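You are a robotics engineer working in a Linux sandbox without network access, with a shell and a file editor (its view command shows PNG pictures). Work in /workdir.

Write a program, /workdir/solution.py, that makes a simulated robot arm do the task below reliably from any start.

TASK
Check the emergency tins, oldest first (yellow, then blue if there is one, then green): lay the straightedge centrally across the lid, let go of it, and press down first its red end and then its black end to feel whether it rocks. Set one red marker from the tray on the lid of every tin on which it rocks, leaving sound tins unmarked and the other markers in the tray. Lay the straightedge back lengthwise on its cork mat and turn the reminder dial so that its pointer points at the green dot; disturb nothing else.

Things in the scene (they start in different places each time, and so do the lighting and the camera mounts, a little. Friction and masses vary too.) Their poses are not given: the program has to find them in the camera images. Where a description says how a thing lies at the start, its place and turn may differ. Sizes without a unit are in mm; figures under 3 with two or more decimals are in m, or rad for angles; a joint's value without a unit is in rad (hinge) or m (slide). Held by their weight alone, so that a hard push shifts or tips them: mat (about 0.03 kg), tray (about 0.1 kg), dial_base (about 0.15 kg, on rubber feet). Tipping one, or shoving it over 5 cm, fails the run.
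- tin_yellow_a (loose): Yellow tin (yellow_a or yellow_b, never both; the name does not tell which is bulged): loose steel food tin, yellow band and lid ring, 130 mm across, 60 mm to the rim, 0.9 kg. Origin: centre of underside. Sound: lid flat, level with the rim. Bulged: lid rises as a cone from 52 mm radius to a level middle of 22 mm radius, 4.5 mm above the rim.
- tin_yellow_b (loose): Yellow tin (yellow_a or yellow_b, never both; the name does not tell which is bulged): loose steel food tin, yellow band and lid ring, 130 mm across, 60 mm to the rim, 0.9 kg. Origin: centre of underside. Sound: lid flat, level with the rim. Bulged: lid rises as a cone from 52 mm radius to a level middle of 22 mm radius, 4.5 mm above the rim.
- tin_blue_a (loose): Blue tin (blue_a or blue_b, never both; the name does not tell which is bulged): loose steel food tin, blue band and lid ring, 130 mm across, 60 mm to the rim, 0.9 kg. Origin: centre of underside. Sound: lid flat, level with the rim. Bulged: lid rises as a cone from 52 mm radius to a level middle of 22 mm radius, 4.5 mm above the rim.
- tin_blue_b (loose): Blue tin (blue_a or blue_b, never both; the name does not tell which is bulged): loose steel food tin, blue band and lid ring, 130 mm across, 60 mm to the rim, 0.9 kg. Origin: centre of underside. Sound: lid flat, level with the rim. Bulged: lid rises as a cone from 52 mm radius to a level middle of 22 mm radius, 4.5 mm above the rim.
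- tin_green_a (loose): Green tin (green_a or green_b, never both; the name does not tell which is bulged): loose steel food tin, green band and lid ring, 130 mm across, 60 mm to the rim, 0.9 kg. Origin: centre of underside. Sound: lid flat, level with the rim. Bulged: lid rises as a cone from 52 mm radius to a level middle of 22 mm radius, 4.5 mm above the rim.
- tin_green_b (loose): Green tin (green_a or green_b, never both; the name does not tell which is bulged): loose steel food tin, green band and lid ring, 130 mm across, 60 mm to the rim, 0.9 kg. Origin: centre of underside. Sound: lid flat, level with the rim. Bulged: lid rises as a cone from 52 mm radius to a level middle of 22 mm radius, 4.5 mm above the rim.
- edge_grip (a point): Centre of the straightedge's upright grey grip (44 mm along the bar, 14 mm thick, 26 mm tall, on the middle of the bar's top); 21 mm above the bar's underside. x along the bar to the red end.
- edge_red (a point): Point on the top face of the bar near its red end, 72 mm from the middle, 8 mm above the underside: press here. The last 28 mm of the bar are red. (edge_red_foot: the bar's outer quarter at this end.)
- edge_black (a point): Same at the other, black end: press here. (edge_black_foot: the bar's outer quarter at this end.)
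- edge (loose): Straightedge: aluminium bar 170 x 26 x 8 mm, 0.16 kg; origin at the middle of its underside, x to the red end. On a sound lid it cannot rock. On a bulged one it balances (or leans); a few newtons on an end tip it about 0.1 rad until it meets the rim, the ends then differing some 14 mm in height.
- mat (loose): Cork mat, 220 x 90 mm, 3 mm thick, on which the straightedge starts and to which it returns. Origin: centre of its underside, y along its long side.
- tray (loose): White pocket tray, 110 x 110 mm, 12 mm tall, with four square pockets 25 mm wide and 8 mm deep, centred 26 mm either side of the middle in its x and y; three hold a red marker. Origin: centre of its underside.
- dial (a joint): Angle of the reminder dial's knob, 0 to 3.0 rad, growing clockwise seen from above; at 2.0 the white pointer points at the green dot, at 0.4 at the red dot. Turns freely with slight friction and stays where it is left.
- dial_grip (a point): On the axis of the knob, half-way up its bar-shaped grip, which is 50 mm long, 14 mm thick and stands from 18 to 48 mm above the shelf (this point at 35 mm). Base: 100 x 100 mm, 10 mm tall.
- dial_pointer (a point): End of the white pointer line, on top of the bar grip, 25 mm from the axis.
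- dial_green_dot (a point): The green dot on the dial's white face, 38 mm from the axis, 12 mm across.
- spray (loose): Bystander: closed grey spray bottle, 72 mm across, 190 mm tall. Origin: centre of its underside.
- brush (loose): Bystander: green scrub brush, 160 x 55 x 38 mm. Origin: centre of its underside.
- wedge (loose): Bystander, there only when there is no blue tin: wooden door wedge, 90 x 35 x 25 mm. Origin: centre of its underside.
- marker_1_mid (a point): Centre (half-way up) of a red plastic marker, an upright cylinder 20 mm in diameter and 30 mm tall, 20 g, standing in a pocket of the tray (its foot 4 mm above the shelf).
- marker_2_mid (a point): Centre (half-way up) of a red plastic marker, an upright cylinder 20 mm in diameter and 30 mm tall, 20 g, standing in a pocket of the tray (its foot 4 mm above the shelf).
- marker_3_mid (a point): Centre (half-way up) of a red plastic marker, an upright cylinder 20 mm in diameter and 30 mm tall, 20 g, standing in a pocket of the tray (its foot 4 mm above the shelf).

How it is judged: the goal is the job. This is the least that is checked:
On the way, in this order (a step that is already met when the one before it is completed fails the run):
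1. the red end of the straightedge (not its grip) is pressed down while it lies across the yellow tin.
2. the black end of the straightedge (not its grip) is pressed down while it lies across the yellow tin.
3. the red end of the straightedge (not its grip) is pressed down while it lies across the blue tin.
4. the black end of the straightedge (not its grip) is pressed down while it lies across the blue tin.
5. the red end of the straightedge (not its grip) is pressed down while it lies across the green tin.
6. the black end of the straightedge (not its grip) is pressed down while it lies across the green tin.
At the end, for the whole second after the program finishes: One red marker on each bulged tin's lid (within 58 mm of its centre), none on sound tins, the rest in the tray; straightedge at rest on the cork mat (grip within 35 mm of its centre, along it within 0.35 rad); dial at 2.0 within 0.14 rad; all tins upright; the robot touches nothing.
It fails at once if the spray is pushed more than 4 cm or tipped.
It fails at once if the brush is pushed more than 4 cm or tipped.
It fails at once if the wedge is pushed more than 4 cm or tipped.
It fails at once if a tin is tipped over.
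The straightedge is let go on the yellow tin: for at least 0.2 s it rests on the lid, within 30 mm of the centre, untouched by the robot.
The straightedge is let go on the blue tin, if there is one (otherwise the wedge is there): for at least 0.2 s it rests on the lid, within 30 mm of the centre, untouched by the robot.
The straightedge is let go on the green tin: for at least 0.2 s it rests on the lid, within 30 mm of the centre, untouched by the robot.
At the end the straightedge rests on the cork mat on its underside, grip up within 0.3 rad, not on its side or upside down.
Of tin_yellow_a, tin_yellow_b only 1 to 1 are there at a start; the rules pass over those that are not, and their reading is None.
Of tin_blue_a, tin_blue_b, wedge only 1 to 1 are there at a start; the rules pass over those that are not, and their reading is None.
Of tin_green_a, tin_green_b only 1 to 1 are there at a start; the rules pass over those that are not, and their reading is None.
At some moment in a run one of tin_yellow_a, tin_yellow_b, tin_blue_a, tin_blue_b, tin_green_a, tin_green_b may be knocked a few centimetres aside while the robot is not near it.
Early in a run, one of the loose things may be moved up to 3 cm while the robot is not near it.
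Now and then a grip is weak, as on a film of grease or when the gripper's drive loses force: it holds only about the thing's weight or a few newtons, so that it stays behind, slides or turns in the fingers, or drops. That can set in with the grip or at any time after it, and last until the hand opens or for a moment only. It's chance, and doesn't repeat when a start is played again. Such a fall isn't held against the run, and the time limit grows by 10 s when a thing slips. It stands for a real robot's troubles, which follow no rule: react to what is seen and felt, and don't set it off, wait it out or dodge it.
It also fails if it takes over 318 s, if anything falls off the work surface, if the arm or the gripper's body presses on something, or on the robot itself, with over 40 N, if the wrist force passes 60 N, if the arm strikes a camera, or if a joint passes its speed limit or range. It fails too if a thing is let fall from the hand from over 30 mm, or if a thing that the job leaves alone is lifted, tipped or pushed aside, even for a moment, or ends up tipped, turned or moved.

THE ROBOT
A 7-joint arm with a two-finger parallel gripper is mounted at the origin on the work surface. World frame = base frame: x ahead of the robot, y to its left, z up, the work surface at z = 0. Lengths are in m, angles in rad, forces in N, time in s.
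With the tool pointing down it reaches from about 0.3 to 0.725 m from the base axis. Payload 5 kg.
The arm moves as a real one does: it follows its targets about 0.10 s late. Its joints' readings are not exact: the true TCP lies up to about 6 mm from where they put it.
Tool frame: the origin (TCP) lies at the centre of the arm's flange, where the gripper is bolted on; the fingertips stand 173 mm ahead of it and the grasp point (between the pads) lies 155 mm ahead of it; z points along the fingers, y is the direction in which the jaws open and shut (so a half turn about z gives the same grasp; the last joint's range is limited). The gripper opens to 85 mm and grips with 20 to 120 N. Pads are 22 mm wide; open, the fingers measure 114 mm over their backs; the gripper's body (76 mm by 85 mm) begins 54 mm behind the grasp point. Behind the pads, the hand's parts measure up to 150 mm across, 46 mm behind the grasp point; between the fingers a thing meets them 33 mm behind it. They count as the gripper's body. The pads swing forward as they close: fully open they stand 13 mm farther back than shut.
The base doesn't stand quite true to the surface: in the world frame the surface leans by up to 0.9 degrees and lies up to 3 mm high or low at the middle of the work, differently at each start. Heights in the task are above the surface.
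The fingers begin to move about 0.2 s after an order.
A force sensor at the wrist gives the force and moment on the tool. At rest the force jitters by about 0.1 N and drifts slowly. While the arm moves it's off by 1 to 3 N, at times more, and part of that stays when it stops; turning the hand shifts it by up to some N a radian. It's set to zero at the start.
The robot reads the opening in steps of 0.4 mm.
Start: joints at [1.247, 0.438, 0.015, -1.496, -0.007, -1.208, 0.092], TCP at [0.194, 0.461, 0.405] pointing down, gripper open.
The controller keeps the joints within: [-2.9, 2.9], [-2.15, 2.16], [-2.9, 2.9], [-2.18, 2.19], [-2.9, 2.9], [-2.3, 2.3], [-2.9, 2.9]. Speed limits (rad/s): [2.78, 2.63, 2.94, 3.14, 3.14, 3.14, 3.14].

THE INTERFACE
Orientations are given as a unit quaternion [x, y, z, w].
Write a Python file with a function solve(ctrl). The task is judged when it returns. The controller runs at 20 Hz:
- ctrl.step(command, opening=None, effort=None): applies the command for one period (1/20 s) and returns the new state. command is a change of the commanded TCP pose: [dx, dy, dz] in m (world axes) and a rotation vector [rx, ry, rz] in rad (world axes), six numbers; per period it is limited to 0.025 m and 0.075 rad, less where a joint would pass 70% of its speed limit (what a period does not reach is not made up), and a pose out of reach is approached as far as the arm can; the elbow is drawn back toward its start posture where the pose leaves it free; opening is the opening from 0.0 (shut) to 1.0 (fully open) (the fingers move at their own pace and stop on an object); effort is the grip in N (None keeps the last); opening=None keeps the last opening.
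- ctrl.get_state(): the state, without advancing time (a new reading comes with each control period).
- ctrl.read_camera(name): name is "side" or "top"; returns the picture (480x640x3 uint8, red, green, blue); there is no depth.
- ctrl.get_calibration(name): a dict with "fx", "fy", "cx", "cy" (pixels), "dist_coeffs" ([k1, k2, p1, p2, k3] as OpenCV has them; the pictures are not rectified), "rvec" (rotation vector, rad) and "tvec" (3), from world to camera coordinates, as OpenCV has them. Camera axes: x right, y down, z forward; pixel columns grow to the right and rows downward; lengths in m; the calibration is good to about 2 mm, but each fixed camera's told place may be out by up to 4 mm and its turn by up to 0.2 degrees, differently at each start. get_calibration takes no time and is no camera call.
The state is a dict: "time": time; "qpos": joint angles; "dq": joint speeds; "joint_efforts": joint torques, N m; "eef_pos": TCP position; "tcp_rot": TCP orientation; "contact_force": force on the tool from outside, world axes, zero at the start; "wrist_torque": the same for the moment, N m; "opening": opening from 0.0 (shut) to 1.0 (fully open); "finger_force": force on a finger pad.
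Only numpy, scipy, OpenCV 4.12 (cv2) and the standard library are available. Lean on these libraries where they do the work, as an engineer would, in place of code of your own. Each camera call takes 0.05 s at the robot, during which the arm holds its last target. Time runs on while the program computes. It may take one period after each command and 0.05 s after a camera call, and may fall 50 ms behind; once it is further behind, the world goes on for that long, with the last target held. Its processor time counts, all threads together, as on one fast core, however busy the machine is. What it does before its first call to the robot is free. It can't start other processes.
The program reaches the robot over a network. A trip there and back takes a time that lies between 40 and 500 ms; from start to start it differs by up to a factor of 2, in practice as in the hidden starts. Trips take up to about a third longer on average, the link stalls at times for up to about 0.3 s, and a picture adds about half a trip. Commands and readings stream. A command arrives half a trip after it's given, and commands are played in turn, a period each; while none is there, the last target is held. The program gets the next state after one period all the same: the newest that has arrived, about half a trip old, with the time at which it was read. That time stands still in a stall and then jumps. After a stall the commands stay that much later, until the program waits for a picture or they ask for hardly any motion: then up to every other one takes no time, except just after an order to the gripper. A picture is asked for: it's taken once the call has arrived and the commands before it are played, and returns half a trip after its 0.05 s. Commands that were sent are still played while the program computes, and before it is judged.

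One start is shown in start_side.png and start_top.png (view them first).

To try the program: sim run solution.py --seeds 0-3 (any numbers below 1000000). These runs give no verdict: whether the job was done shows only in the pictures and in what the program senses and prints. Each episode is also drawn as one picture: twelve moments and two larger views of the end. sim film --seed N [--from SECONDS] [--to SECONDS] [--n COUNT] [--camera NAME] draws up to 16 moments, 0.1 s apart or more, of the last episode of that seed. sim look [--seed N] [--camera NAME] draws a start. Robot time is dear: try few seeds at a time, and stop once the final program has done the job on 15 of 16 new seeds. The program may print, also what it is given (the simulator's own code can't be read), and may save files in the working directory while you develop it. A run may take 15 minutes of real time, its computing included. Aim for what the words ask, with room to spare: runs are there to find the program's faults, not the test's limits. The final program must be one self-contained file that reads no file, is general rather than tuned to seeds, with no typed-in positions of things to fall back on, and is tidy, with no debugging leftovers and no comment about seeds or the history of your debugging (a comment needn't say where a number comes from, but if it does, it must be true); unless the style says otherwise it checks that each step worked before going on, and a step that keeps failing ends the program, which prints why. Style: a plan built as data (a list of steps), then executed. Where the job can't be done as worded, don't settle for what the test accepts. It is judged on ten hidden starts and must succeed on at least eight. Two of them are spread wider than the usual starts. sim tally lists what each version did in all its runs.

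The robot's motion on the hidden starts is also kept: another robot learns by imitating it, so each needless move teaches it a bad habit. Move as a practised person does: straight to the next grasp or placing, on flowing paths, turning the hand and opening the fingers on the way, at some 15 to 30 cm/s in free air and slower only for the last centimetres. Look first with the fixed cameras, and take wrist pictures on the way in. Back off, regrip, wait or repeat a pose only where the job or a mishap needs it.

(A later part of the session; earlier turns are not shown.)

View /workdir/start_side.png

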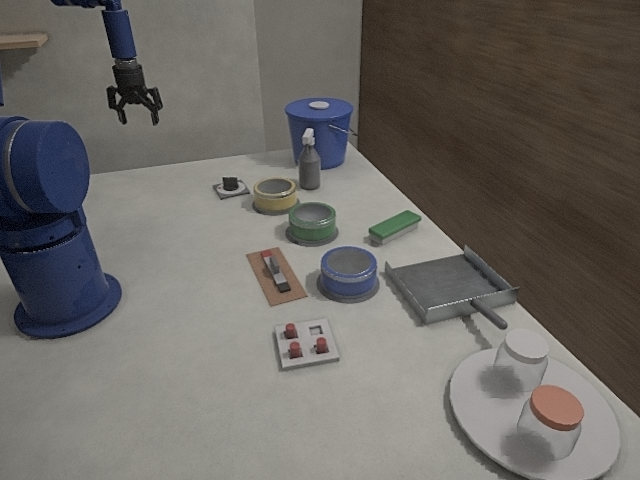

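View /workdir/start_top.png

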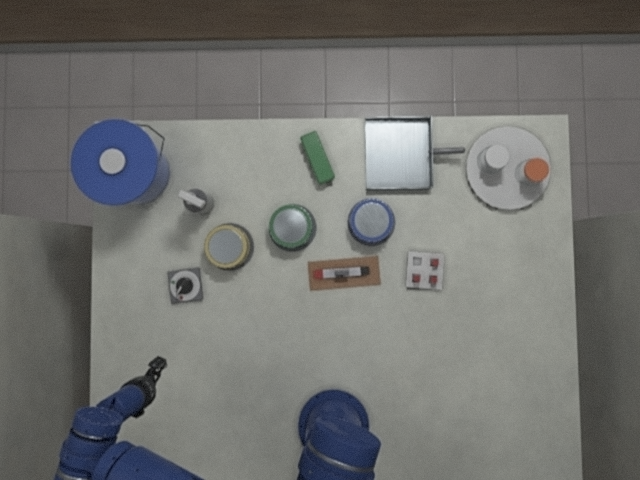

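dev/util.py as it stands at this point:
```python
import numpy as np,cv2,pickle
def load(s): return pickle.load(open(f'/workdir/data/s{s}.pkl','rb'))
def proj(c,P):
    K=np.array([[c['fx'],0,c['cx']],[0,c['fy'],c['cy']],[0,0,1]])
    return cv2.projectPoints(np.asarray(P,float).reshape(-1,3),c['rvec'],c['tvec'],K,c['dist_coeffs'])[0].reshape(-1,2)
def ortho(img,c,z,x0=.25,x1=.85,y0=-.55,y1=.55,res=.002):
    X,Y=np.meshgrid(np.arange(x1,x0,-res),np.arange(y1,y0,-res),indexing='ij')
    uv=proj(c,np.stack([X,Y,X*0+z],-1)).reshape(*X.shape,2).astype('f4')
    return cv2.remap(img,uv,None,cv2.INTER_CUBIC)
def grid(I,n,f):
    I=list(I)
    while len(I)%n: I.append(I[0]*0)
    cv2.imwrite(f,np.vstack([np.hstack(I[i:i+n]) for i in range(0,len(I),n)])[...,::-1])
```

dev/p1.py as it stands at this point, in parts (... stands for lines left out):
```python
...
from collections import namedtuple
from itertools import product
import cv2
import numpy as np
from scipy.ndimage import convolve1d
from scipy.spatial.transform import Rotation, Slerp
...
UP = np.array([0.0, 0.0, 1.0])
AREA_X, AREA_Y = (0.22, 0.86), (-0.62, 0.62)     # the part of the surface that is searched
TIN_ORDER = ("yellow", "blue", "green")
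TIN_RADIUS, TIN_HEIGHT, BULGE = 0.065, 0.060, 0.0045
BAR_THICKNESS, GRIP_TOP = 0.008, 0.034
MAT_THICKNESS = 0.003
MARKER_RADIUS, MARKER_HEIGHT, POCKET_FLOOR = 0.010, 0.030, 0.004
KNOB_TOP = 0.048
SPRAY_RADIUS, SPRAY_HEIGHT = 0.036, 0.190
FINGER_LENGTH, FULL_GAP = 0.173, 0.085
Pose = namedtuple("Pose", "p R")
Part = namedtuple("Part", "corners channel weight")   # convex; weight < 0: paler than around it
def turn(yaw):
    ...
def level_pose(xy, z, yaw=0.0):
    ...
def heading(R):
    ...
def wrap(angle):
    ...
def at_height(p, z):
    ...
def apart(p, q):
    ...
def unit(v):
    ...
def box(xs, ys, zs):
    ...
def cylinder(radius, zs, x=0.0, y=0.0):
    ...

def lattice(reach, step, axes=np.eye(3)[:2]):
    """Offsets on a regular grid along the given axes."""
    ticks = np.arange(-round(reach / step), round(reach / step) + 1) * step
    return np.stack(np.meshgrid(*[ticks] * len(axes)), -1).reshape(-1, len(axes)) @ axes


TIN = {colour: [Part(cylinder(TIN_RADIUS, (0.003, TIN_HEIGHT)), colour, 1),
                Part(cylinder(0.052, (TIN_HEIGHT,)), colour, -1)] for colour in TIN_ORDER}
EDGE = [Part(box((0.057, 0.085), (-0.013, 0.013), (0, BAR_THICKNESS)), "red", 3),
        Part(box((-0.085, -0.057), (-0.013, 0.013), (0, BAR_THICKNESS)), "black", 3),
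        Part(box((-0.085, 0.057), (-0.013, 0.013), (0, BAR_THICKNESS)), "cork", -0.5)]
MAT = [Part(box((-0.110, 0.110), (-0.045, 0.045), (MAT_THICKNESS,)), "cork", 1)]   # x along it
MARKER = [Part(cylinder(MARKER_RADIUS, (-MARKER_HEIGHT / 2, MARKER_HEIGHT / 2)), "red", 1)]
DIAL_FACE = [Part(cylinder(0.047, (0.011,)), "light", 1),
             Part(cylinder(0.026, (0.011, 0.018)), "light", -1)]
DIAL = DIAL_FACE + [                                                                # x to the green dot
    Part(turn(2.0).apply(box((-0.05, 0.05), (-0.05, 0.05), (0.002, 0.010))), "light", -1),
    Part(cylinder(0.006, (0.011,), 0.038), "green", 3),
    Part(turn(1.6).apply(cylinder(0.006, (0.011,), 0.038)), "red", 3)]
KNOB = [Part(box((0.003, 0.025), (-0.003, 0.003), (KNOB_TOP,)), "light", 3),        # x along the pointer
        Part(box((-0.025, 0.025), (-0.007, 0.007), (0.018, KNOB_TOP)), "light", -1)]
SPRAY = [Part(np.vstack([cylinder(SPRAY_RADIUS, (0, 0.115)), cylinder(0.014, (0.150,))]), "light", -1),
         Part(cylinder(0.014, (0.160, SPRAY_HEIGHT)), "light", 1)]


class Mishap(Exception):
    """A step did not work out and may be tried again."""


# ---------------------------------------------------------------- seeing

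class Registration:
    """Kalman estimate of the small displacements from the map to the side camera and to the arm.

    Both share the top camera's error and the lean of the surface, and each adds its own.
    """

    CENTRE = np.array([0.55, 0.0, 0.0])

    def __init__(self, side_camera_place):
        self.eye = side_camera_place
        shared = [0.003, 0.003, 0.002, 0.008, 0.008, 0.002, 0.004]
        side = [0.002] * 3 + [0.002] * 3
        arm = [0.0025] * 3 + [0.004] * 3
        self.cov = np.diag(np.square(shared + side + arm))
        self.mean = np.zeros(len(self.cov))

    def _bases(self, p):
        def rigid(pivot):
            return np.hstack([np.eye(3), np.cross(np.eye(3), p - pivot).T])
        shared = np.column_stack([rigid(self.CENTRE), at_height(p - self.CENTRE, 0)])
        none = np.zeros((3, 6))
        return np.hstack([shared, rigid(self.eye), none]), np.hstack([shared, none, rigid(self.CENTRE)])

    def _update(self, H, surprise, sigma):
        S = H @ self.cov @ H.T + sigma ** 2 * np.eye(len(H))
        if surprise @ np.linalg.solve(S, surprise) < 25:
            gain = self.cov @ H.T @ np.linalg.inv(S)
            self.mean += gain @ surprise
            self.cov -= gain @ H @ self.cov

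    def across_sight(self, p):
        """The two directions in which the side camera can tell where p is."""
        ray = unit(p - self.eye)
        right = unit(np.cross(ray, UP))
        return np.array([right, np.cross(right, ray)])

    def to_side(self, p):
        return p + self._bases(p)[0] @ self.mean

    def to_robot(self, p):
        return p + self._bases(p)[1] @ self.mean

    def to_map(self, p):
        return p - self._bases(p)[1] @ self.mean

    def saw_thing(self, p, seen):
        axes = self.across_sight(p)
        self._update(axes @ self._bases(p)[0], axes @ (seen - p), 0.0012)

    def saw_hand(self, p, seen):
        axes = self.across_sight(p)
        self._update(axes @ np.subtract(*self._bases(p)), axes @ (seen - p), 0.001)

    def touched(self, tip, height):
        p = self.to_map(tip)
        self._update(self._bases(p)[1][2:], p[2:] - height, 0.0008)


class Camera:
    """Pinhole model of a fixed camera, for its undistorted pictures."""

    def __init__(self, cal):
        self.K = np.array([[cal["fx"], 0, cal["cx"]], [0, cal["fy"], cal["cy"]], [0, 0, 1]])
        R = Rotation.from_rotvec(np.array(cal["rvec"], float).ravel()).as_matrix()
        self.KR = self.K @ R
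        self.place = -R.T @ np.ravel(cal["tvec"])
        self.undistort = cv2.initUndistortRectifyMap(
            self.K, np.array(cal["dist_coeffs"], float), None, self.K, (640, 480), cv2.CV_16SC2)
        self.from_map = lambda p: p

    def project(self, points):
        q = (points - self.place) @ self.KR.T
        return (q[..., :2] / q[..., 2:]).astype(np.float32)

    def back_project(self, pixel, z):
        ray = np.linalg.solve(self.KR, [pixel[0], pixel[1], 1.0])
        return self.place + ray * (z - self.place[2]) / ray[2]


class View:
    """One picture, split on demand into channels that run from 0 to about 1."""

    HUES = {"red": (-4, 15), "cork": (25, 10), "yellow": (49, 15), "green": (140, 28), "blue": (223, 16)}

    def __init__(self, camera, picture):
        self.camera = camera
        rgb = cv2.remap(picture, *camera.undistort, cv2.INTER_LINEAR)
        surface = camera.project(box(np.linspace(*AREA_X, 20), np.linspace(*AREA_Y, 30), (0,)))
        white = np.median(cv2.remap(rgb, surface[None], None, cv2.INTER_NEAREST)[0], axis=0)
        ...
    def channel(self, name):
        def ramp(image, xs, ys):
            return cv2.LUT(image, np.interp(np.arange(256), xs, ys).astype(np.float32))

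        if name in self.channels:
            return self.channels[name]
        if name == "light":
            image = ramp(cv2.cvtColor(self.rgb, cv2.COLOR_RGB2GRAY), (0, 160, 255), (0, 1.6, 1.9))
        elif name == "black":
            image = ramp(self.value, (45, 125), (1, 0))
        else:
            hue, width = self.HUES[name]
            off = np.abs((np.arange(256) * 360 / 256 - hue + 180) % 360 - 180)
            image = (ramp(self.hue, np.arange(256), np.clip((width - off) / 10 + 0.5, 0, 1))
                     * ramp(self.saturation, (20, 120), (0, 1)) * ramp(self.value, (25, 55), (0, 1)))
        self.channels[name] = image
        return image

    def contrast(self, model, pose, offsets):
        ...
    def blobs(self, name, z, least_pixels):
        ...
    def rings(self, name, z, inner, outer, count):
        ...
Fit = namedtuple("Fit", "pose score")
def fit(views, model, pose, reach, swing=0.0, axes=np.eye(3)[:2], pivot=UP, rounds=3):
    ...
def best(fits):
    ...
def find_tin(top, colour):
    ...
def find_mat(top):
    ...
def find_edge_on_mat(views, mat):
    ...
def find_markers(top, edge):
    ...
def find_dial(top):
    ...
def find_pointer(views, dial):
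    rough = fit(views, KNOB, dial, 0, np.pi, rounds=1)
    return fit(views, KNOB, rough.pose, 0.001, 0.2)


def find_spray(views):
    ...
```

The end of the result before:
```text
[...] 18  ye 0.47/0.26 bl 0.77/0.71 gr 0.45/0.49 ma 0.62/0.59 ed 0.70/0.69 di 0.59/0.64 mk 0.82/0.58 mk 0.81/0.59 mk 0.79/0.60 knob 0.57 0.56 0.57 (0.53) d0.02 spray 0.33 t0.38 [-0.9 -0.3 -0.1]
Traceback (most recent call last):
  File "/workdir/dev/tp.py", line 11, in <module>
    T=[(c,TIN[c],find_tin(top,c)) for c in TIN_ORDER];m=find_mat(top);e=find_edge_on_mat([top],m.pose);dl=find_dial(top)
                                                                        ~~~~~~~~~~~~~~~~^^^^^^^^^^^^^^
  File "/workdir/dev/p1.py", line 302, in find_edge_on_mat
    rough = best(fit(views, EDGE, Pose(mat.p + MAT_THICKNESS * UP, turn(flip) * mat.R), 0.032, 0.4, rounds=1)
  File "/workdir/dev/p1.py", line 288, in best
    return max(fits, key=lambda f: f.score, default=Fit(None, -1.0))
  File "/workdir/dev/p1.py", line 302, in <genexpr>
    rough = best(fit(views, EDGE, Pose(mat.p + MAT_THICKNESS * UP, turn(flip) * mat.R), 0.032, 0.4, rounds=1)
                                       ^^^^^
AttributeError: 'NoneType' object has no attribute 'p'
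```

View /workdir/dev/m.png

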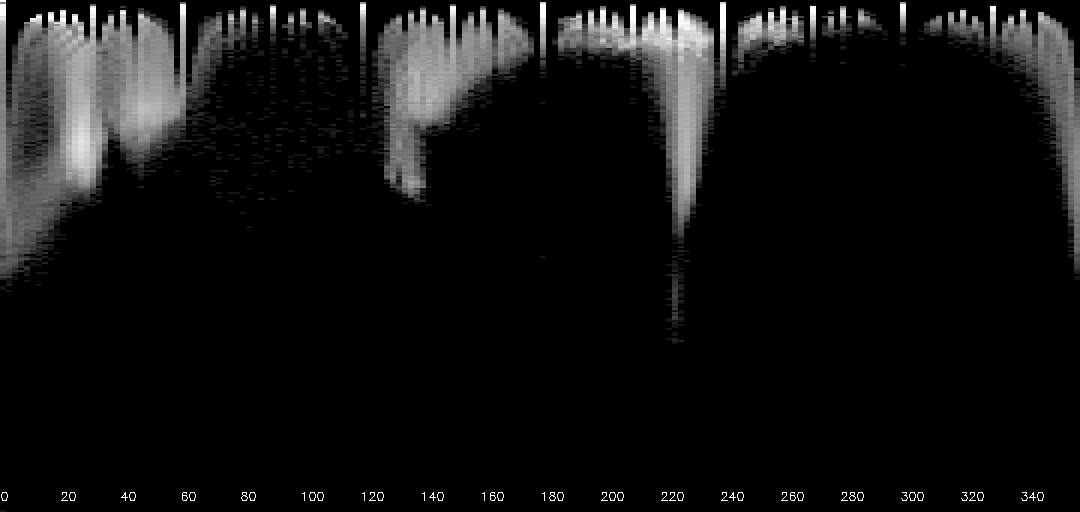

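```bash
cd /workdir/dev; cat > tc.py <<'E'
from util import *
from p1 import *
np.set_printoptions(precision=2,suppress=True,linewidth=200)
C={};A={};I=[]
def patch(img,cam,pose,z,r=.075):
    g=lattice(r,r/200);return cv2.remap(img,cam.project(at_height(pose.p,z)+pose.R.apply(g)).reshape(401,401,2),None,cv2.INTER_CUBIC).astype(float)
for s in range(40):
    d=load(s);ct,cs=Camera(d['cal_top']),Camera(d['cal_side']);top,side=View(ct,d['top'][0]),View(cs,d['side'][0])
    m=find_mat(top)
    if m.pose is None: print('nomat',s);continue
    e=find_edge_on_mat([top],m.pose);dl=find_dial(top);k=find_pointer([top],dl.pose)
    for n,cam in(('top',ct),('side',cs)):
        im=d[n][0]
        def col(P): return np.median(cv2.remap(im,cam.project(P)[None],None,1)[0],0)
        w=col(box(np.linspace(*AREA_X, 20), np.linspace(*AREA_Y, 30), (0,)))
        P={'cork':m.pose.p+m.pose.R.apply(box(np.linspace(-.1,.1,20),(-.035,.035),(0,))),'red':e.pose.p+e.pose.R.apply(cylinder(.006,(.008,),.071))}
        for c in TIN_ORDER:
            f=find_tin(top,c)
            if f.score>.15:P[c]=f.pose.p+(cylinder(.057,(.06,)) if n=='top' else box(np.linspace(-.03,0,5),(-.062,),(.02,.025,.03)))
        for c,p in P.items():
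            v=col(p);h=lambda x:cv2.cvtColor(np.float32([[x]]),cv2.COLOR_RGB2HSV)[0,0]
            r=np.r_[h(v/w.mean()),h(v/w)];r[[0,3]]=(r[[0,3]]+60)%360-60;C.setdefault((n,c),[]).append(r)
    for n,po,z in(('dial',dl.pose,.011),('knob',k.pose,.048),('tin',find_tin(top,'yellow').pose,.06),('g',find_tin(top,'green').pose,.06)): A.setdefault(n,[]).append(patch(top.rgb,ct,po,z))
    if s in(2,3,9,10,13,15,8,12):
        for p,v in ((find_tin(top,'green').pose.p+[0,0,.03],side),(dl.pose.p,top))[:2 if s in (13,15,8,12) else 1]:
            u=v.camera.project(p);I.append(cv2.resize(cv2.getRectSubPix(v.rgb,(81,81),tuple(np.round(u))),(401,401),interpolation=2))
for k in sorted(C): a=np.array(C[k]);print(k,a.min(0),a.max(0))
grid([np.clip(np.mean(a,0)*1.4,0,255).astype('u1') for a in A.values()]+I,4,'m.png')
E
python3 tc.py
```

View /workdir/dev/m.png

```text
nomat 19
nomat 35
('side', 'blue') [220.     0.24   0.47 220.58   0.26   0.48] [230.53   0.64   0.93 229.38   0.67   0.95]
('side', 'cork') [23.68  0.22  0.81 22.06  0.18  0.8 ] [29.62  0.33  1.05 30.09  0.31  1.03]
('side', 'green') [113.33   0.1    0.46 126.82   0.1    0.46] [130.91   0.33   0.82 136.95   0.34   0.81]
('side', 'red') [ 0.76  0.21  0.73 -1.67  0.18  0.72] [11.46  0.54  1.13 10.13  0.53  1.11]
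('side', 'yellow') [38.4   0.12  0.53 39.51  0.1   0.53] [231.43   0.43   1.17 227.98   0.41   1.16]
('top', 'blue') [222.19   0.27   0.64 223.35   0.27   0.64] [228.     0.4    0.87 229.02   0.41   0.87]
('top', 'cork') [24.    0.25  0.71 21.43  0.25  0.71] [32.17  0.34  0.96 31.54  0.33  0.96]
('top', 'green') [132.     0.14   0.6  131.87   0.14   0.6 ] [144.37   0.23   0.88 147.19   0.22   0.87]
('top', 'red') [-1.5   0.37  0.73 -3.41  0.36  0.73] [3.59 0.51 1.01 2.96 0.52 1.01]
('top', 'yellow') [38.82  0.17  0.95 37.44  0.18  0.96] [59.12  0.27  1.22 60.23  0.27  1.21]
```

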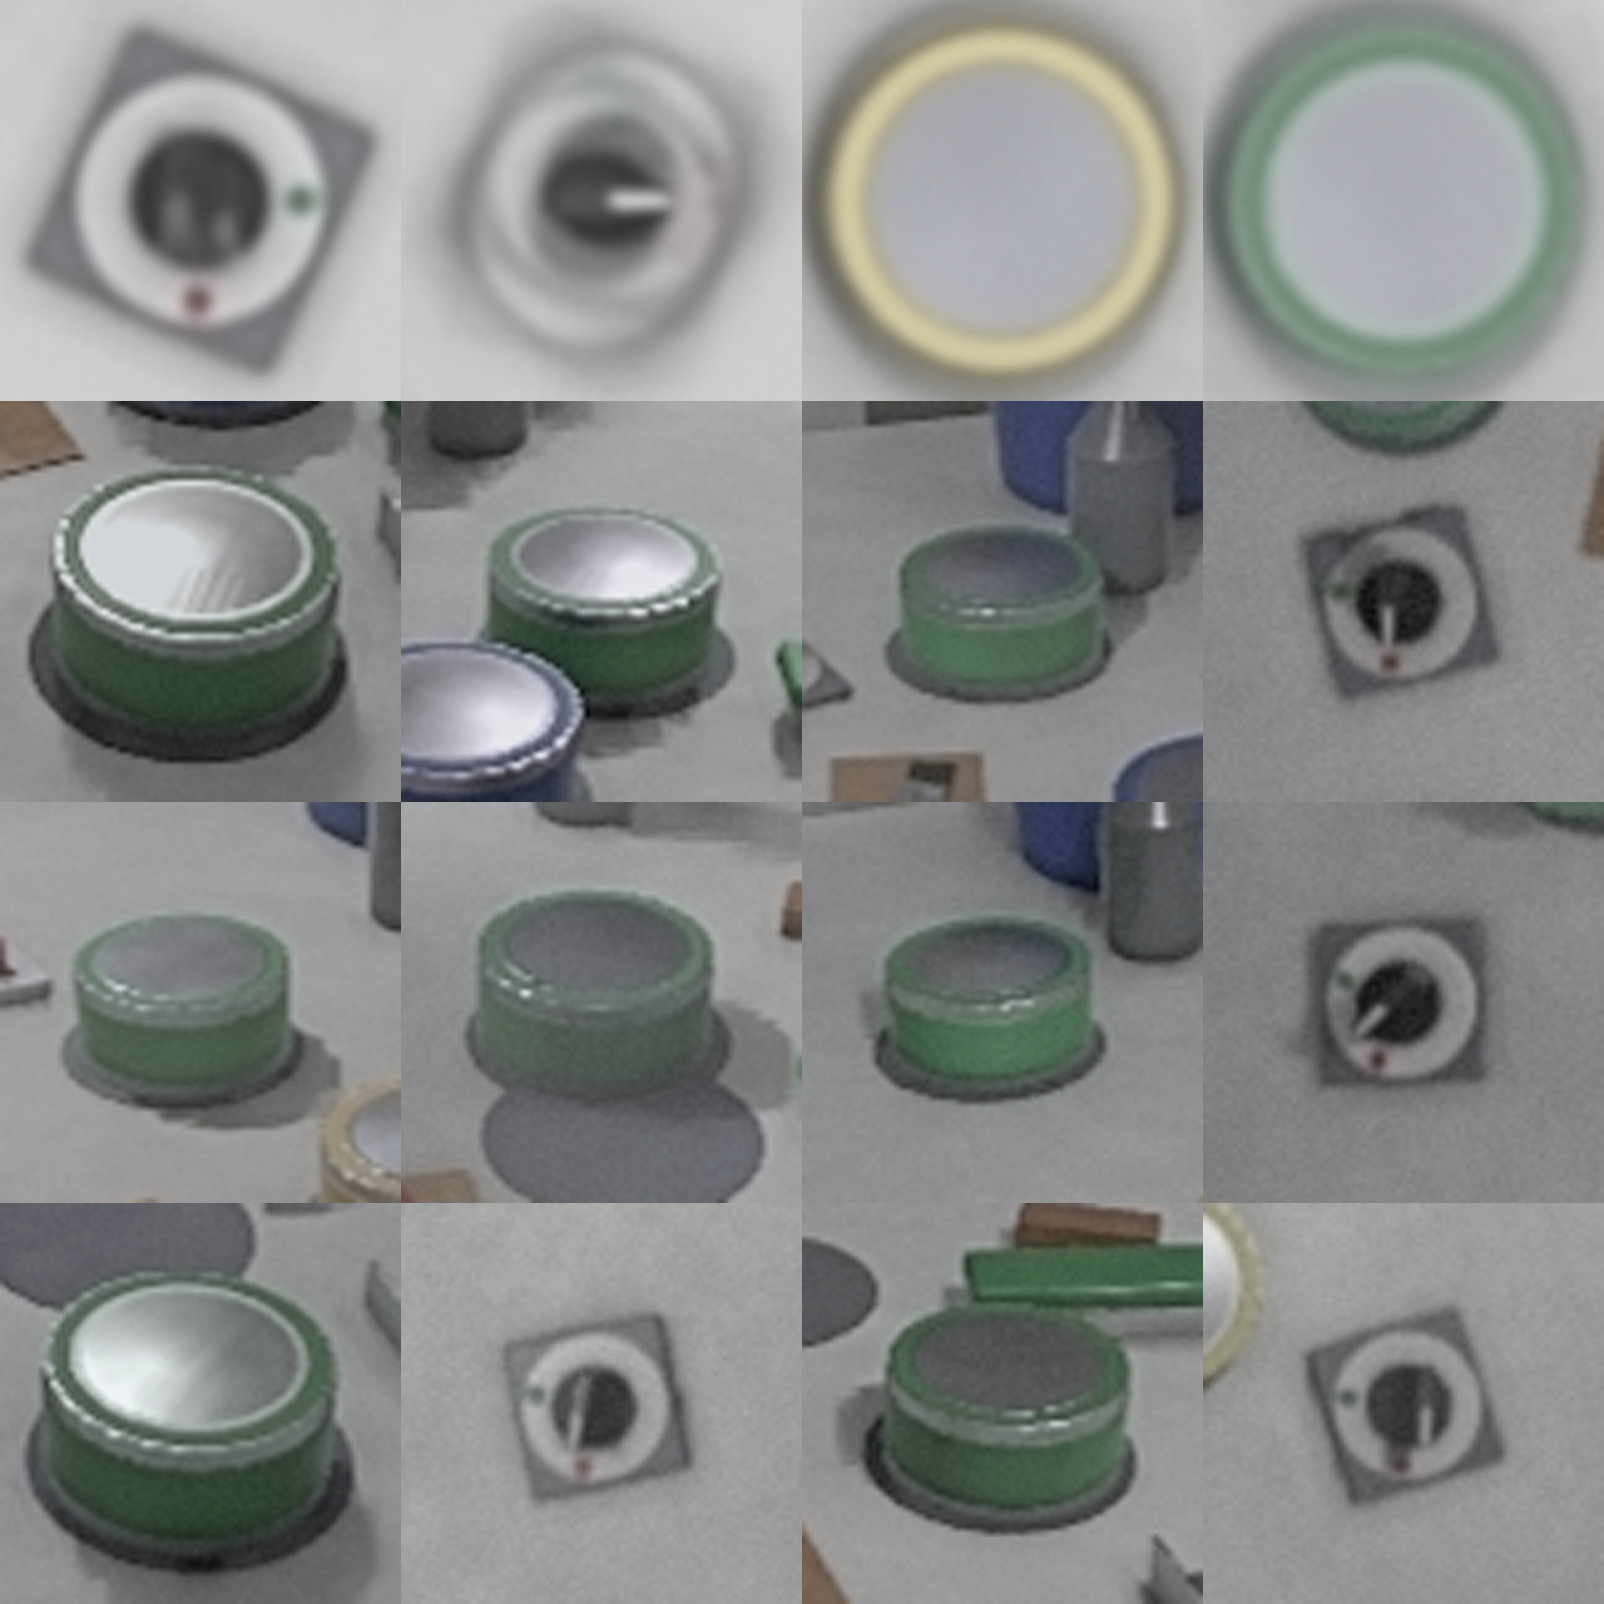

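```bash
cd /workdir/dev; cat > ed.py <<'E'
def sub(f,*pairs):
    t=open(f).read()
    for a,b in zip(pairs[::2],pairs[1::2]):
        assert t.count(a)==1,(t.count(a),a)
        t=t.replace(a,b)
    open(f,'w').write(t)
E
python3 - <<'E'
from ed import sub
sub('p1.py','''    HUES = {"red": (-4, 15), "cork": (25, 10), "yellow": (49, 15), "green": (140, 28), "blue": (223, 16)}
''','''    # hue and its tolerance in degrees, and the saturation (of 255) that counts in full
    COLOURS = {"red": (-4, 18, 90), "cork": (26, 11, 65), "yellow": (52, 19, 55),
               "green": (138, 32, 50), "blue": (223, 16, 90)}
''','hue, width = self.HUES[name]','hue, width, vivid = self.COLOURS[name]','(20, 120), (0, 1)','(vivid / 5, vivid), (0, 1)',
'cylinder(TIN_RADIUS, (0.003, TIN_HEIGHT))','cylinder(TIN_RADIUS, (0.005, TIN_HEIGHT))',
'''    rough = fit(views, KNOB, dial, 0, np.pi, rounds=1)
    return fit(views, KNOB, rough.pose, 0.001, 0.2)
''','''    mid_travel = Pose(dial.p, turn(0.5) * dial.R)
    return fit(views, KNOB, mid_travel, 0, 1.5)
''')
E
python3 tp.py
```

View /workdir/dev/m.png

```text
0  ye 0.82/0.61 bl 0.79/0.80 gr 0.85/0.67 ma 0.88/0.83 ed 0.74/0.71 di 0.63/0.56 mk 0.92/0.60 mk 0.91/0.47 mk 0.88/0.63 knob 0.60 0.52 0.67 (0.48) d-0.01 spray 0.24 t0.40 [-1.2 -1.1  0. ]
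1  ye 0.79/0.74 bl 0.80/0.55 gr 0.83/0.64 ma 0.92/0.86 ed 0.80/0.77 di 0.65/0.54 mk 0.92/0.88 mk 0.92/0.87 mk 0.92/0.88 knob 0.89 0.89 1.18 (0.31) d0.01 spray 0.37 t0.36 [ 2.6 -3.2 -0.1]
2  ye 0.85/0.59 bl 0.82/0.44 gr 0.84/0.53 ma 0.91/0.78 ed 0.81/0.54 di 0.64/0.64 mk 0.85/0.53 mk 0.85/0.57 mk 0.84/0.40 knob 0.59 0.56 0.60 (0.46) d0.01 spray 0.23 t0.36 [-1.8  0.3  0.9]
3  ye 0.85/0.45 bl 0.82/0.47 gr 0.87/0.41 ma 0.89/0.83 ed 0.72/0.70 di 0.61/0.52 mk 0.92/0.58 mk 0.92/0.63 mk 0.90/0.61 knob 0.21 0.20 0.22 (0.50) d0.00 spray 0.26 t0.38 [ 0.2 -0.6 -1.9]
4  ye 0.86/0.77 bl 0.04/0.09 gr 0.87/0.67 ma 0.89/0.90 ed 0.77/0.75 di 0.68/0.65 mk 0.92/0.80 mk 0.91/0.78 mk 0.90/0.81 knob 0.34 0.29 0.41 (0.53) d0.02 spray 0.32 t0.43 [1.2 0.4 1.2]
5  ye 0.87/0.88 bl 0.84/0.69 gr 0.84/0.65 ma 0.90/0.85 ed 0.83/0.73 di 0.64/0.55 mk 0.83/0.72 mk 0.78/0.66 mk 0.69/0.70 knob 0.60 0.57 0.62 (0.49) d0.00 spray 0.29 t0.37 [ 0.5 -2.   0.6]
6  ye 0.85/0.62 bl 0.14/0.02 gr 0.73/0.84 ma 0.84/0.86 ed 0.69/0.69 di 0.49/0.51 mk 0.81/0.86 mk 0.79/0.86 mk 0.79/0.83 knob 0.43 0.39 0.82 (0.32) d-0.01 spray 0.38 t0.37 [0.4 3.  1.6]
7  ye 0.86/0.52 bl 0.83/0.81 gr 0.85/0.70 ma 0.89/0.83 ed 0.77/0.75 di 0.67/0.53 mk 0.92/0.84 mk 0.92/0.82 mk 0.91/0.82 knob 0.26 0.24 0.60 (0.36) d0.06 spray 0.23 t0.37 [-1.6  0.6  1.1]
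8  ye 0.86/0.64 bl 0.79/0.54 gr 0.88/0.59 ma 0.89/0.84 ed 0.78/0.66 di 0.62/0.45 mk 0.91/0.85 mk 0.91/0.84 mk 0.89/0.85 knob 0.27 0.26 0.79 (0.38) d-0.01 spray 0.21 t0.38 [-0.5 -0.8 -1.1]
9  ye 0.86/0.68 bl 0.81/0.67 gr 0.85/0.53 ma 0.89/0.85 ed 0.83/0.67 di 0.58/0.49 mk 0.85/0.50 mk 0.77/0.51 mk 0.75/0.54 knob 0.70 0.60 0.76 (0.48) d0.00 spray 0.20 t0.37 [-3.7 -0.1  0.5]
10  ye 0.81/0.78 bl 0.04/0.03 gr 0.85/0.50 ma 0.87/0.75 ed 0.73/0.60 di 0.51/0.46 mk 0.83/0.38 mk 0.81/0.51 mk 0.80/0.35 knob 0.70 0.67 0.84 (0.26) d-0.01 spray 0.31 t0.37 [0.6 1.6 0.7]
11  ye 0.82/0.68 bl 0.82/0.55 gr 0.83/0.64 ma 0.89/0.75 ed 0.79/0.67 di 0.71/0.68 mk 0.91/0.73 mk 0.91/0.75 mk 0.90/0.69 knob 0.36 0.32 0.38 (0.54) d0.01 spray 0.21 t0.38 [ 2.4 -0.   0.6]
12  ye 0.82/0.66 bl 0.75/0.84 gr 0.82/0.68 ma 0.91/0.88 ed 0.80/0.84 di 0.60/0.51 mk 0.90/0.87 mk 0.90/0.88 mk 0.86/0.88 knob 0.82 0.78 1.06 (0.35) d0.01 spray 0.18 t0.38 [-2.4  0.4  0.2]
13  ye 0.80/0.55 bl 0.04/0.08 gr 0.82/0.79 ma 0.88/0.86 ed 0.78/0.58 di 0.55/0.52 mk 0.87/0.81 mk 0.86/0.82 mk 0.84/0.71 knob 0.46 0.44 0.91 (0.35) d0.00 spray 0.22 t0.37 [-2.7  0.6 -0.1]
14  ye 0.81/0.59 bl 0.04/0.12 gr 0.85/0.87 ma 0.91/0.93 ed 0.82/0.81 di 0.68/0.73 mk 0.93/0.89 mk 0.91/0.81 mk 0.91/0.80 knob 0.87 0.90 0.86 (0.49) d-0.01 spray 0.23 t0.39 [ 0.6 -1.5 -0.2]
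15  ye 0.77/0.82 bl 0.03/0.09 gr 0.71/0.72 ma 0.84/0.93 ed 0.71/0.73 di 0.58/0.76 mk 0.84/0.76 mk 0.82/0.83 mk 0.81/0.76 knob 0.29 0.28 0.29 (0.55) d0.00 spray 0.32 t0.39 [-0.5 -2.4 -2. ]
16  ye 0.77/0.54 bl 0.04/0.02 gr 0.84/0.53 ma 0.89/0.93 ed 0.66/0.82 di 0.58/0.28 mk 0.86/0.91 mk 0.86/0.90 mk 0.84/0.91 knob 0.53 0.51 2.50 (0.35) d-0.01 spray 0.21 t0.43 [1.5 1.3 3.4]
17  ye 0.80/0.70 bl 0.74/0.58 gr 0.81/0.87 ma 0.87/0.91 ed 0.75/0.65 di 0.57/0.54 mk 0.84/0.78 mk 0.82/0.84 mk 0.82/0.76 knob 0.62 0.61 0.83 (0.40) d0.00 spray 0.30 t0.41 [ 1.7 -2.8 -2.5]
18  ye 0.79/0.54 bl 0.85/0.72 gr 0.86/0.89 ma 0.89/0.87 ed 0.75/0.74 di 0.66/0.69 mk 0.92/0.67 mk 0.92/0.67 mk 0.91/0.72 knob 0.56 0.56 0.56 (0.51) d0.02 spray 0.32 t0.43 [-0.6  0.9 -1.3]
19  ye 0.86/0.64 bl 0.76/0.81 gr 0.82/0.74 ma 0.79/0.88 ed 0.73/0.75 di 0.64/0.80 mk 0.80/0.81 mk 0.80/0.56 mk 0.76/0.81 knob 0.68 0.71 0.63 (0.52) d0.01 spray 0.30 t0.37 [-1.8 -2.  -0.6]
20  ye 0.81/0.58 bl 0.04/0.11 gr 0.74/0.83 ma 0.90/0.85 ed 0.69/0.78 di 0.67/0.55 knob 0.93 0.90 1.08 (0.33) d0.03 spray 0.31 t0.38 [ 1.2  1.1 -0.7]
21  ye 0.85/0.70 bl 0.04/0.11 gr 0.85/0.78 ma 0.88/0.92 ed 0.76/0.77 di 0.51/0.54 mk 0.92/0.75 mk 0.91/0.82 mk 0.90/0.75 knob 0.79 0.76 0.92 (0.34) d0.01 spray 0.36 t0.43 [-2.2 -0.9 -0.5]
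22  ye 0.87/0.70 bl 0.05/0.05 gr 0.88/0.55 ma 0.90/0.79 ed 0.75/0.70 di 0.66/0.52 mk 0.90/0.67 mk 0.90/0.66 mk 0.90/0.65 knob 0.83 0.77 0.84 (0.53) d-0.01 spray 0.25 t0.46 [0.1 0.3 0.8]
23  ye 0.83/0.51 bl 0.81/0.74 gr 0.85/0.88 ma 0.89/0.85 ed 0.80/0.79 di 0.56/0.51 mk 0.90/0.81 mk 0.86/0.78 mk 0.86/0.77 knob 0.71 0.71 1.04 (0.44) d-0.02 spray 0.23 t0.55 [-1.5  0.9 -0.5]
24  ye 0.84/0.56 bl 0.10/0.11 gr 0.87/0.76 ma 0.86/0.84 ed 0.80/0.57 di 0.56/0.41 mk 0.88/0.72 mk 0.85/0.63 mk 0.85/0.70 knob 0.20 0.17 0.21 (0.50) d0.00 spray 0.20 t0.41 [ 1.4 -4.4 -2.6]
25  ye 0.87/0.59 bl 0.04/0.10 gr 0.82/0.71 ma 0.85/0.82 ed 0.75/0.75 di 0.52/0.48 mk 0.85/0.82 mk 0.84/0.85 mk 0.79/0.82 knob 0.93 0.88 1.10 (0.35) d-0.03 spray 0.22 t0.44 [2.2 1.7 1.8]
26  ye 0.80/0.53 bl 0.70/0.80 gr 0.82/0.67 ma 0.85/0.90 ed 0.76/0.84 di 0.65/0.73 mk 0.89/0.83 mk 0.87/0.79 mk 0.86/0.78 knob 0.32 0.30 0.33 (0.49) d0.00 spray 0.18 t0.43 [ 3.1 -2.7  0.4]
27  ye 0.85/0.85 bl 0.79/0.74 gr 0.81/0.67 ma 0.89/0.88 ed 0.81/0.68 di 0.56/0.61 mk 0.89/0.86 mk 0.87/0.74 mk 0.86/0.75 knob 0.67 0.69 0.67 (0.52) d0.00 spray 0.20 t0.42 [-3.6  1.1  0.3]
28  ye 0.82/0.63 bl 0.03/0.06 gr 0.83/0.87 ma 0.88/0.83 ed 0.73/0.75 di 0.63/0.63 mk 0.93/0.74 mk 0.93/0.84 mk 0.92/0.74 knob 0.84 0.82 0.86 (0.55) d0.01 spray 0.21 t0.46 [ 0.3 -0.5 -0.1]
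29  ye 0.83/0.59 bl 0.79/0.30 gr 0.81/0.40 ma 0.91/0.87 ed 0.80/0.72 di 0.66/0.50 mk 0.92/0.61 mk 0.91/0.68 mk 0.91/0.62 knob 0.63 0.61 1.03 (0.38) d0.00 spray 0.25 t0.48 [-0.3  1.3  0.3]
30  ye 0.85/0.56 bl 0.74/0.62 gr 0.68/0.80 ma 0.87/0.91 ed 0.76/0.72 di 0.53/0.48 mk 0.88/0.86 mk 0.85/0.88 mk 0.79/0.86 knob 0.61 0.61 0.96 (0.35) d-0.01 spray 0.22 t0.47 [ 1.6 -0.8  0.1]
31  ye 0.79/0.55 bl 0.82/0.84 gr 0.82/0.82 ma 0.89/0.82 ed 0.80/0.77 di 0.69/0.76 mk 0.90/0.80 mk 0.90/0.81 mk 0.89/0.80 knob 0.41 0.43 0.41 (0.58) d0.00 spray 0.25 t0.39 [-6.  -0.6 -1.1]
32  ye 0.70/0.71 bl 0.83/0.60 gr 0.77/0.51 ma 0.90/0.85 ed 0.79/0.57 di 0.54/0.50 mk 0.91/0.56 mk 0.91/0.65 mk 0.89/0.56 knob 0.24 0.26 0.82 (0.39) d0.02 spray 0.44 t0.58 [ 1.6 -0.9  0.2]
33  ye 0.83/0.54 bl 0.82/0.55 gr 0.82/0.74 ma 0.88/0.61 ed 0.64/0.64 di 0.65/0.55 mk 0.86/0.54 mk 0.84/0.52 mk 0.81/0.54 knob 0.18 0.16 0.18 (0.48) d-0.01 spray 0.42 t0.58 [ 0.7 -0.9  1.3]
34  ye 0.86/0.67 bl 0.04/0.09 gr 0.73/0.52 ma 0.85/0.79 ed 0.75/0.72 di 0.52/0.45 mk 0.83/0.75 mk 0.80/0.76 mk 0.79/0.75 knob 0.58 0.56 0.90 (0.37) d-0.01 spray 0.29 t0.57 [0.4 0.7 0.1]
35  ye 0.83/0.82 bl 0.13/0.14 gr 0.69/0.70 ma 0.86/0.86 ed 0.72/0.75 di 0.61/0.69 mk 0.80/0.68 mk 0.80/0.82 mk 0.76/0.67 knob 0.69 0.66 0.71 (0.53) d0.00 spray 0.23 t0.57 [-1.1 -0.5 -1. ]
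36  ye 0.83/0.56 bl 0.74/0.56 gr 0.78/0.78 ma 0.87/0.87 ed 0.72/0.76 di 0.57/0.61 mk 0.84/0.81 mk 0.83/0.71 mk 0.83/0.75 knob 0.57 0.49 0.58 (0.52) d-0.01 spray 0.25 t0.52 [1.1 2.2 1.7]
37  ye 0.79/0.42 bl 0.84/0.68 gr 0.86/0.53 ma 0.90/0.78 ed 0.74/0.65 di 0.64/0.49 mk 0.91/0.61 mk 0.91/0.67 mk 0.90/0.59 knob 0.43 0.43 2.67 (0.38) d0.01 spray 0.25 t0.53 [-1.7  1.2 -0.6]
38  ye 0.82/0.60 bl 0.76/0.76 gr 0.79/0.84 ma 0.84/0.93 ed 0.74/0.76 di 0.60/0.59 mk 0.82/0.81 mk 0.79/0.75 mk 0.79/0.76 knob 0.34 0.33 0.34 (0.46) d0.01 spray 0.26 t0.53 [-0.4  0.7  1.6]
39  ye 0.83/0.82 bl 0.04/0.01 gr 0.86/0.67 ma 0.91/0.85 ed 0.83/0.71 di 0.62/0.48 mk 0.91/0.68 mk 0.90/0.71 mk 0.90/0.73 knob 0.89 0.88 1.11 (0.33) d-0.01 spray 0.37 t0.53 [ 0.3 -0.8 -0.8]
green [0.2 0.3] [0.7 1.1] [1.8 2.2]
blue [0.4 0. ] [0.8 0.8] [2.2 1.3]
edge [-0.1  0.6] [0.5 0.9] [0.9 3.1]
dial [-0.3  0. ] [0.6 1. ] [2.2 4.4]
mk [-0.1  0.4] [0.9 2.2] [ 4.  11.1]
yellow [-0.1 -0.2] [0.7 1.4] [2.2 4. ]
mat [-0.  -1.8] [0.5 0.6] [0.9 3.1]
```

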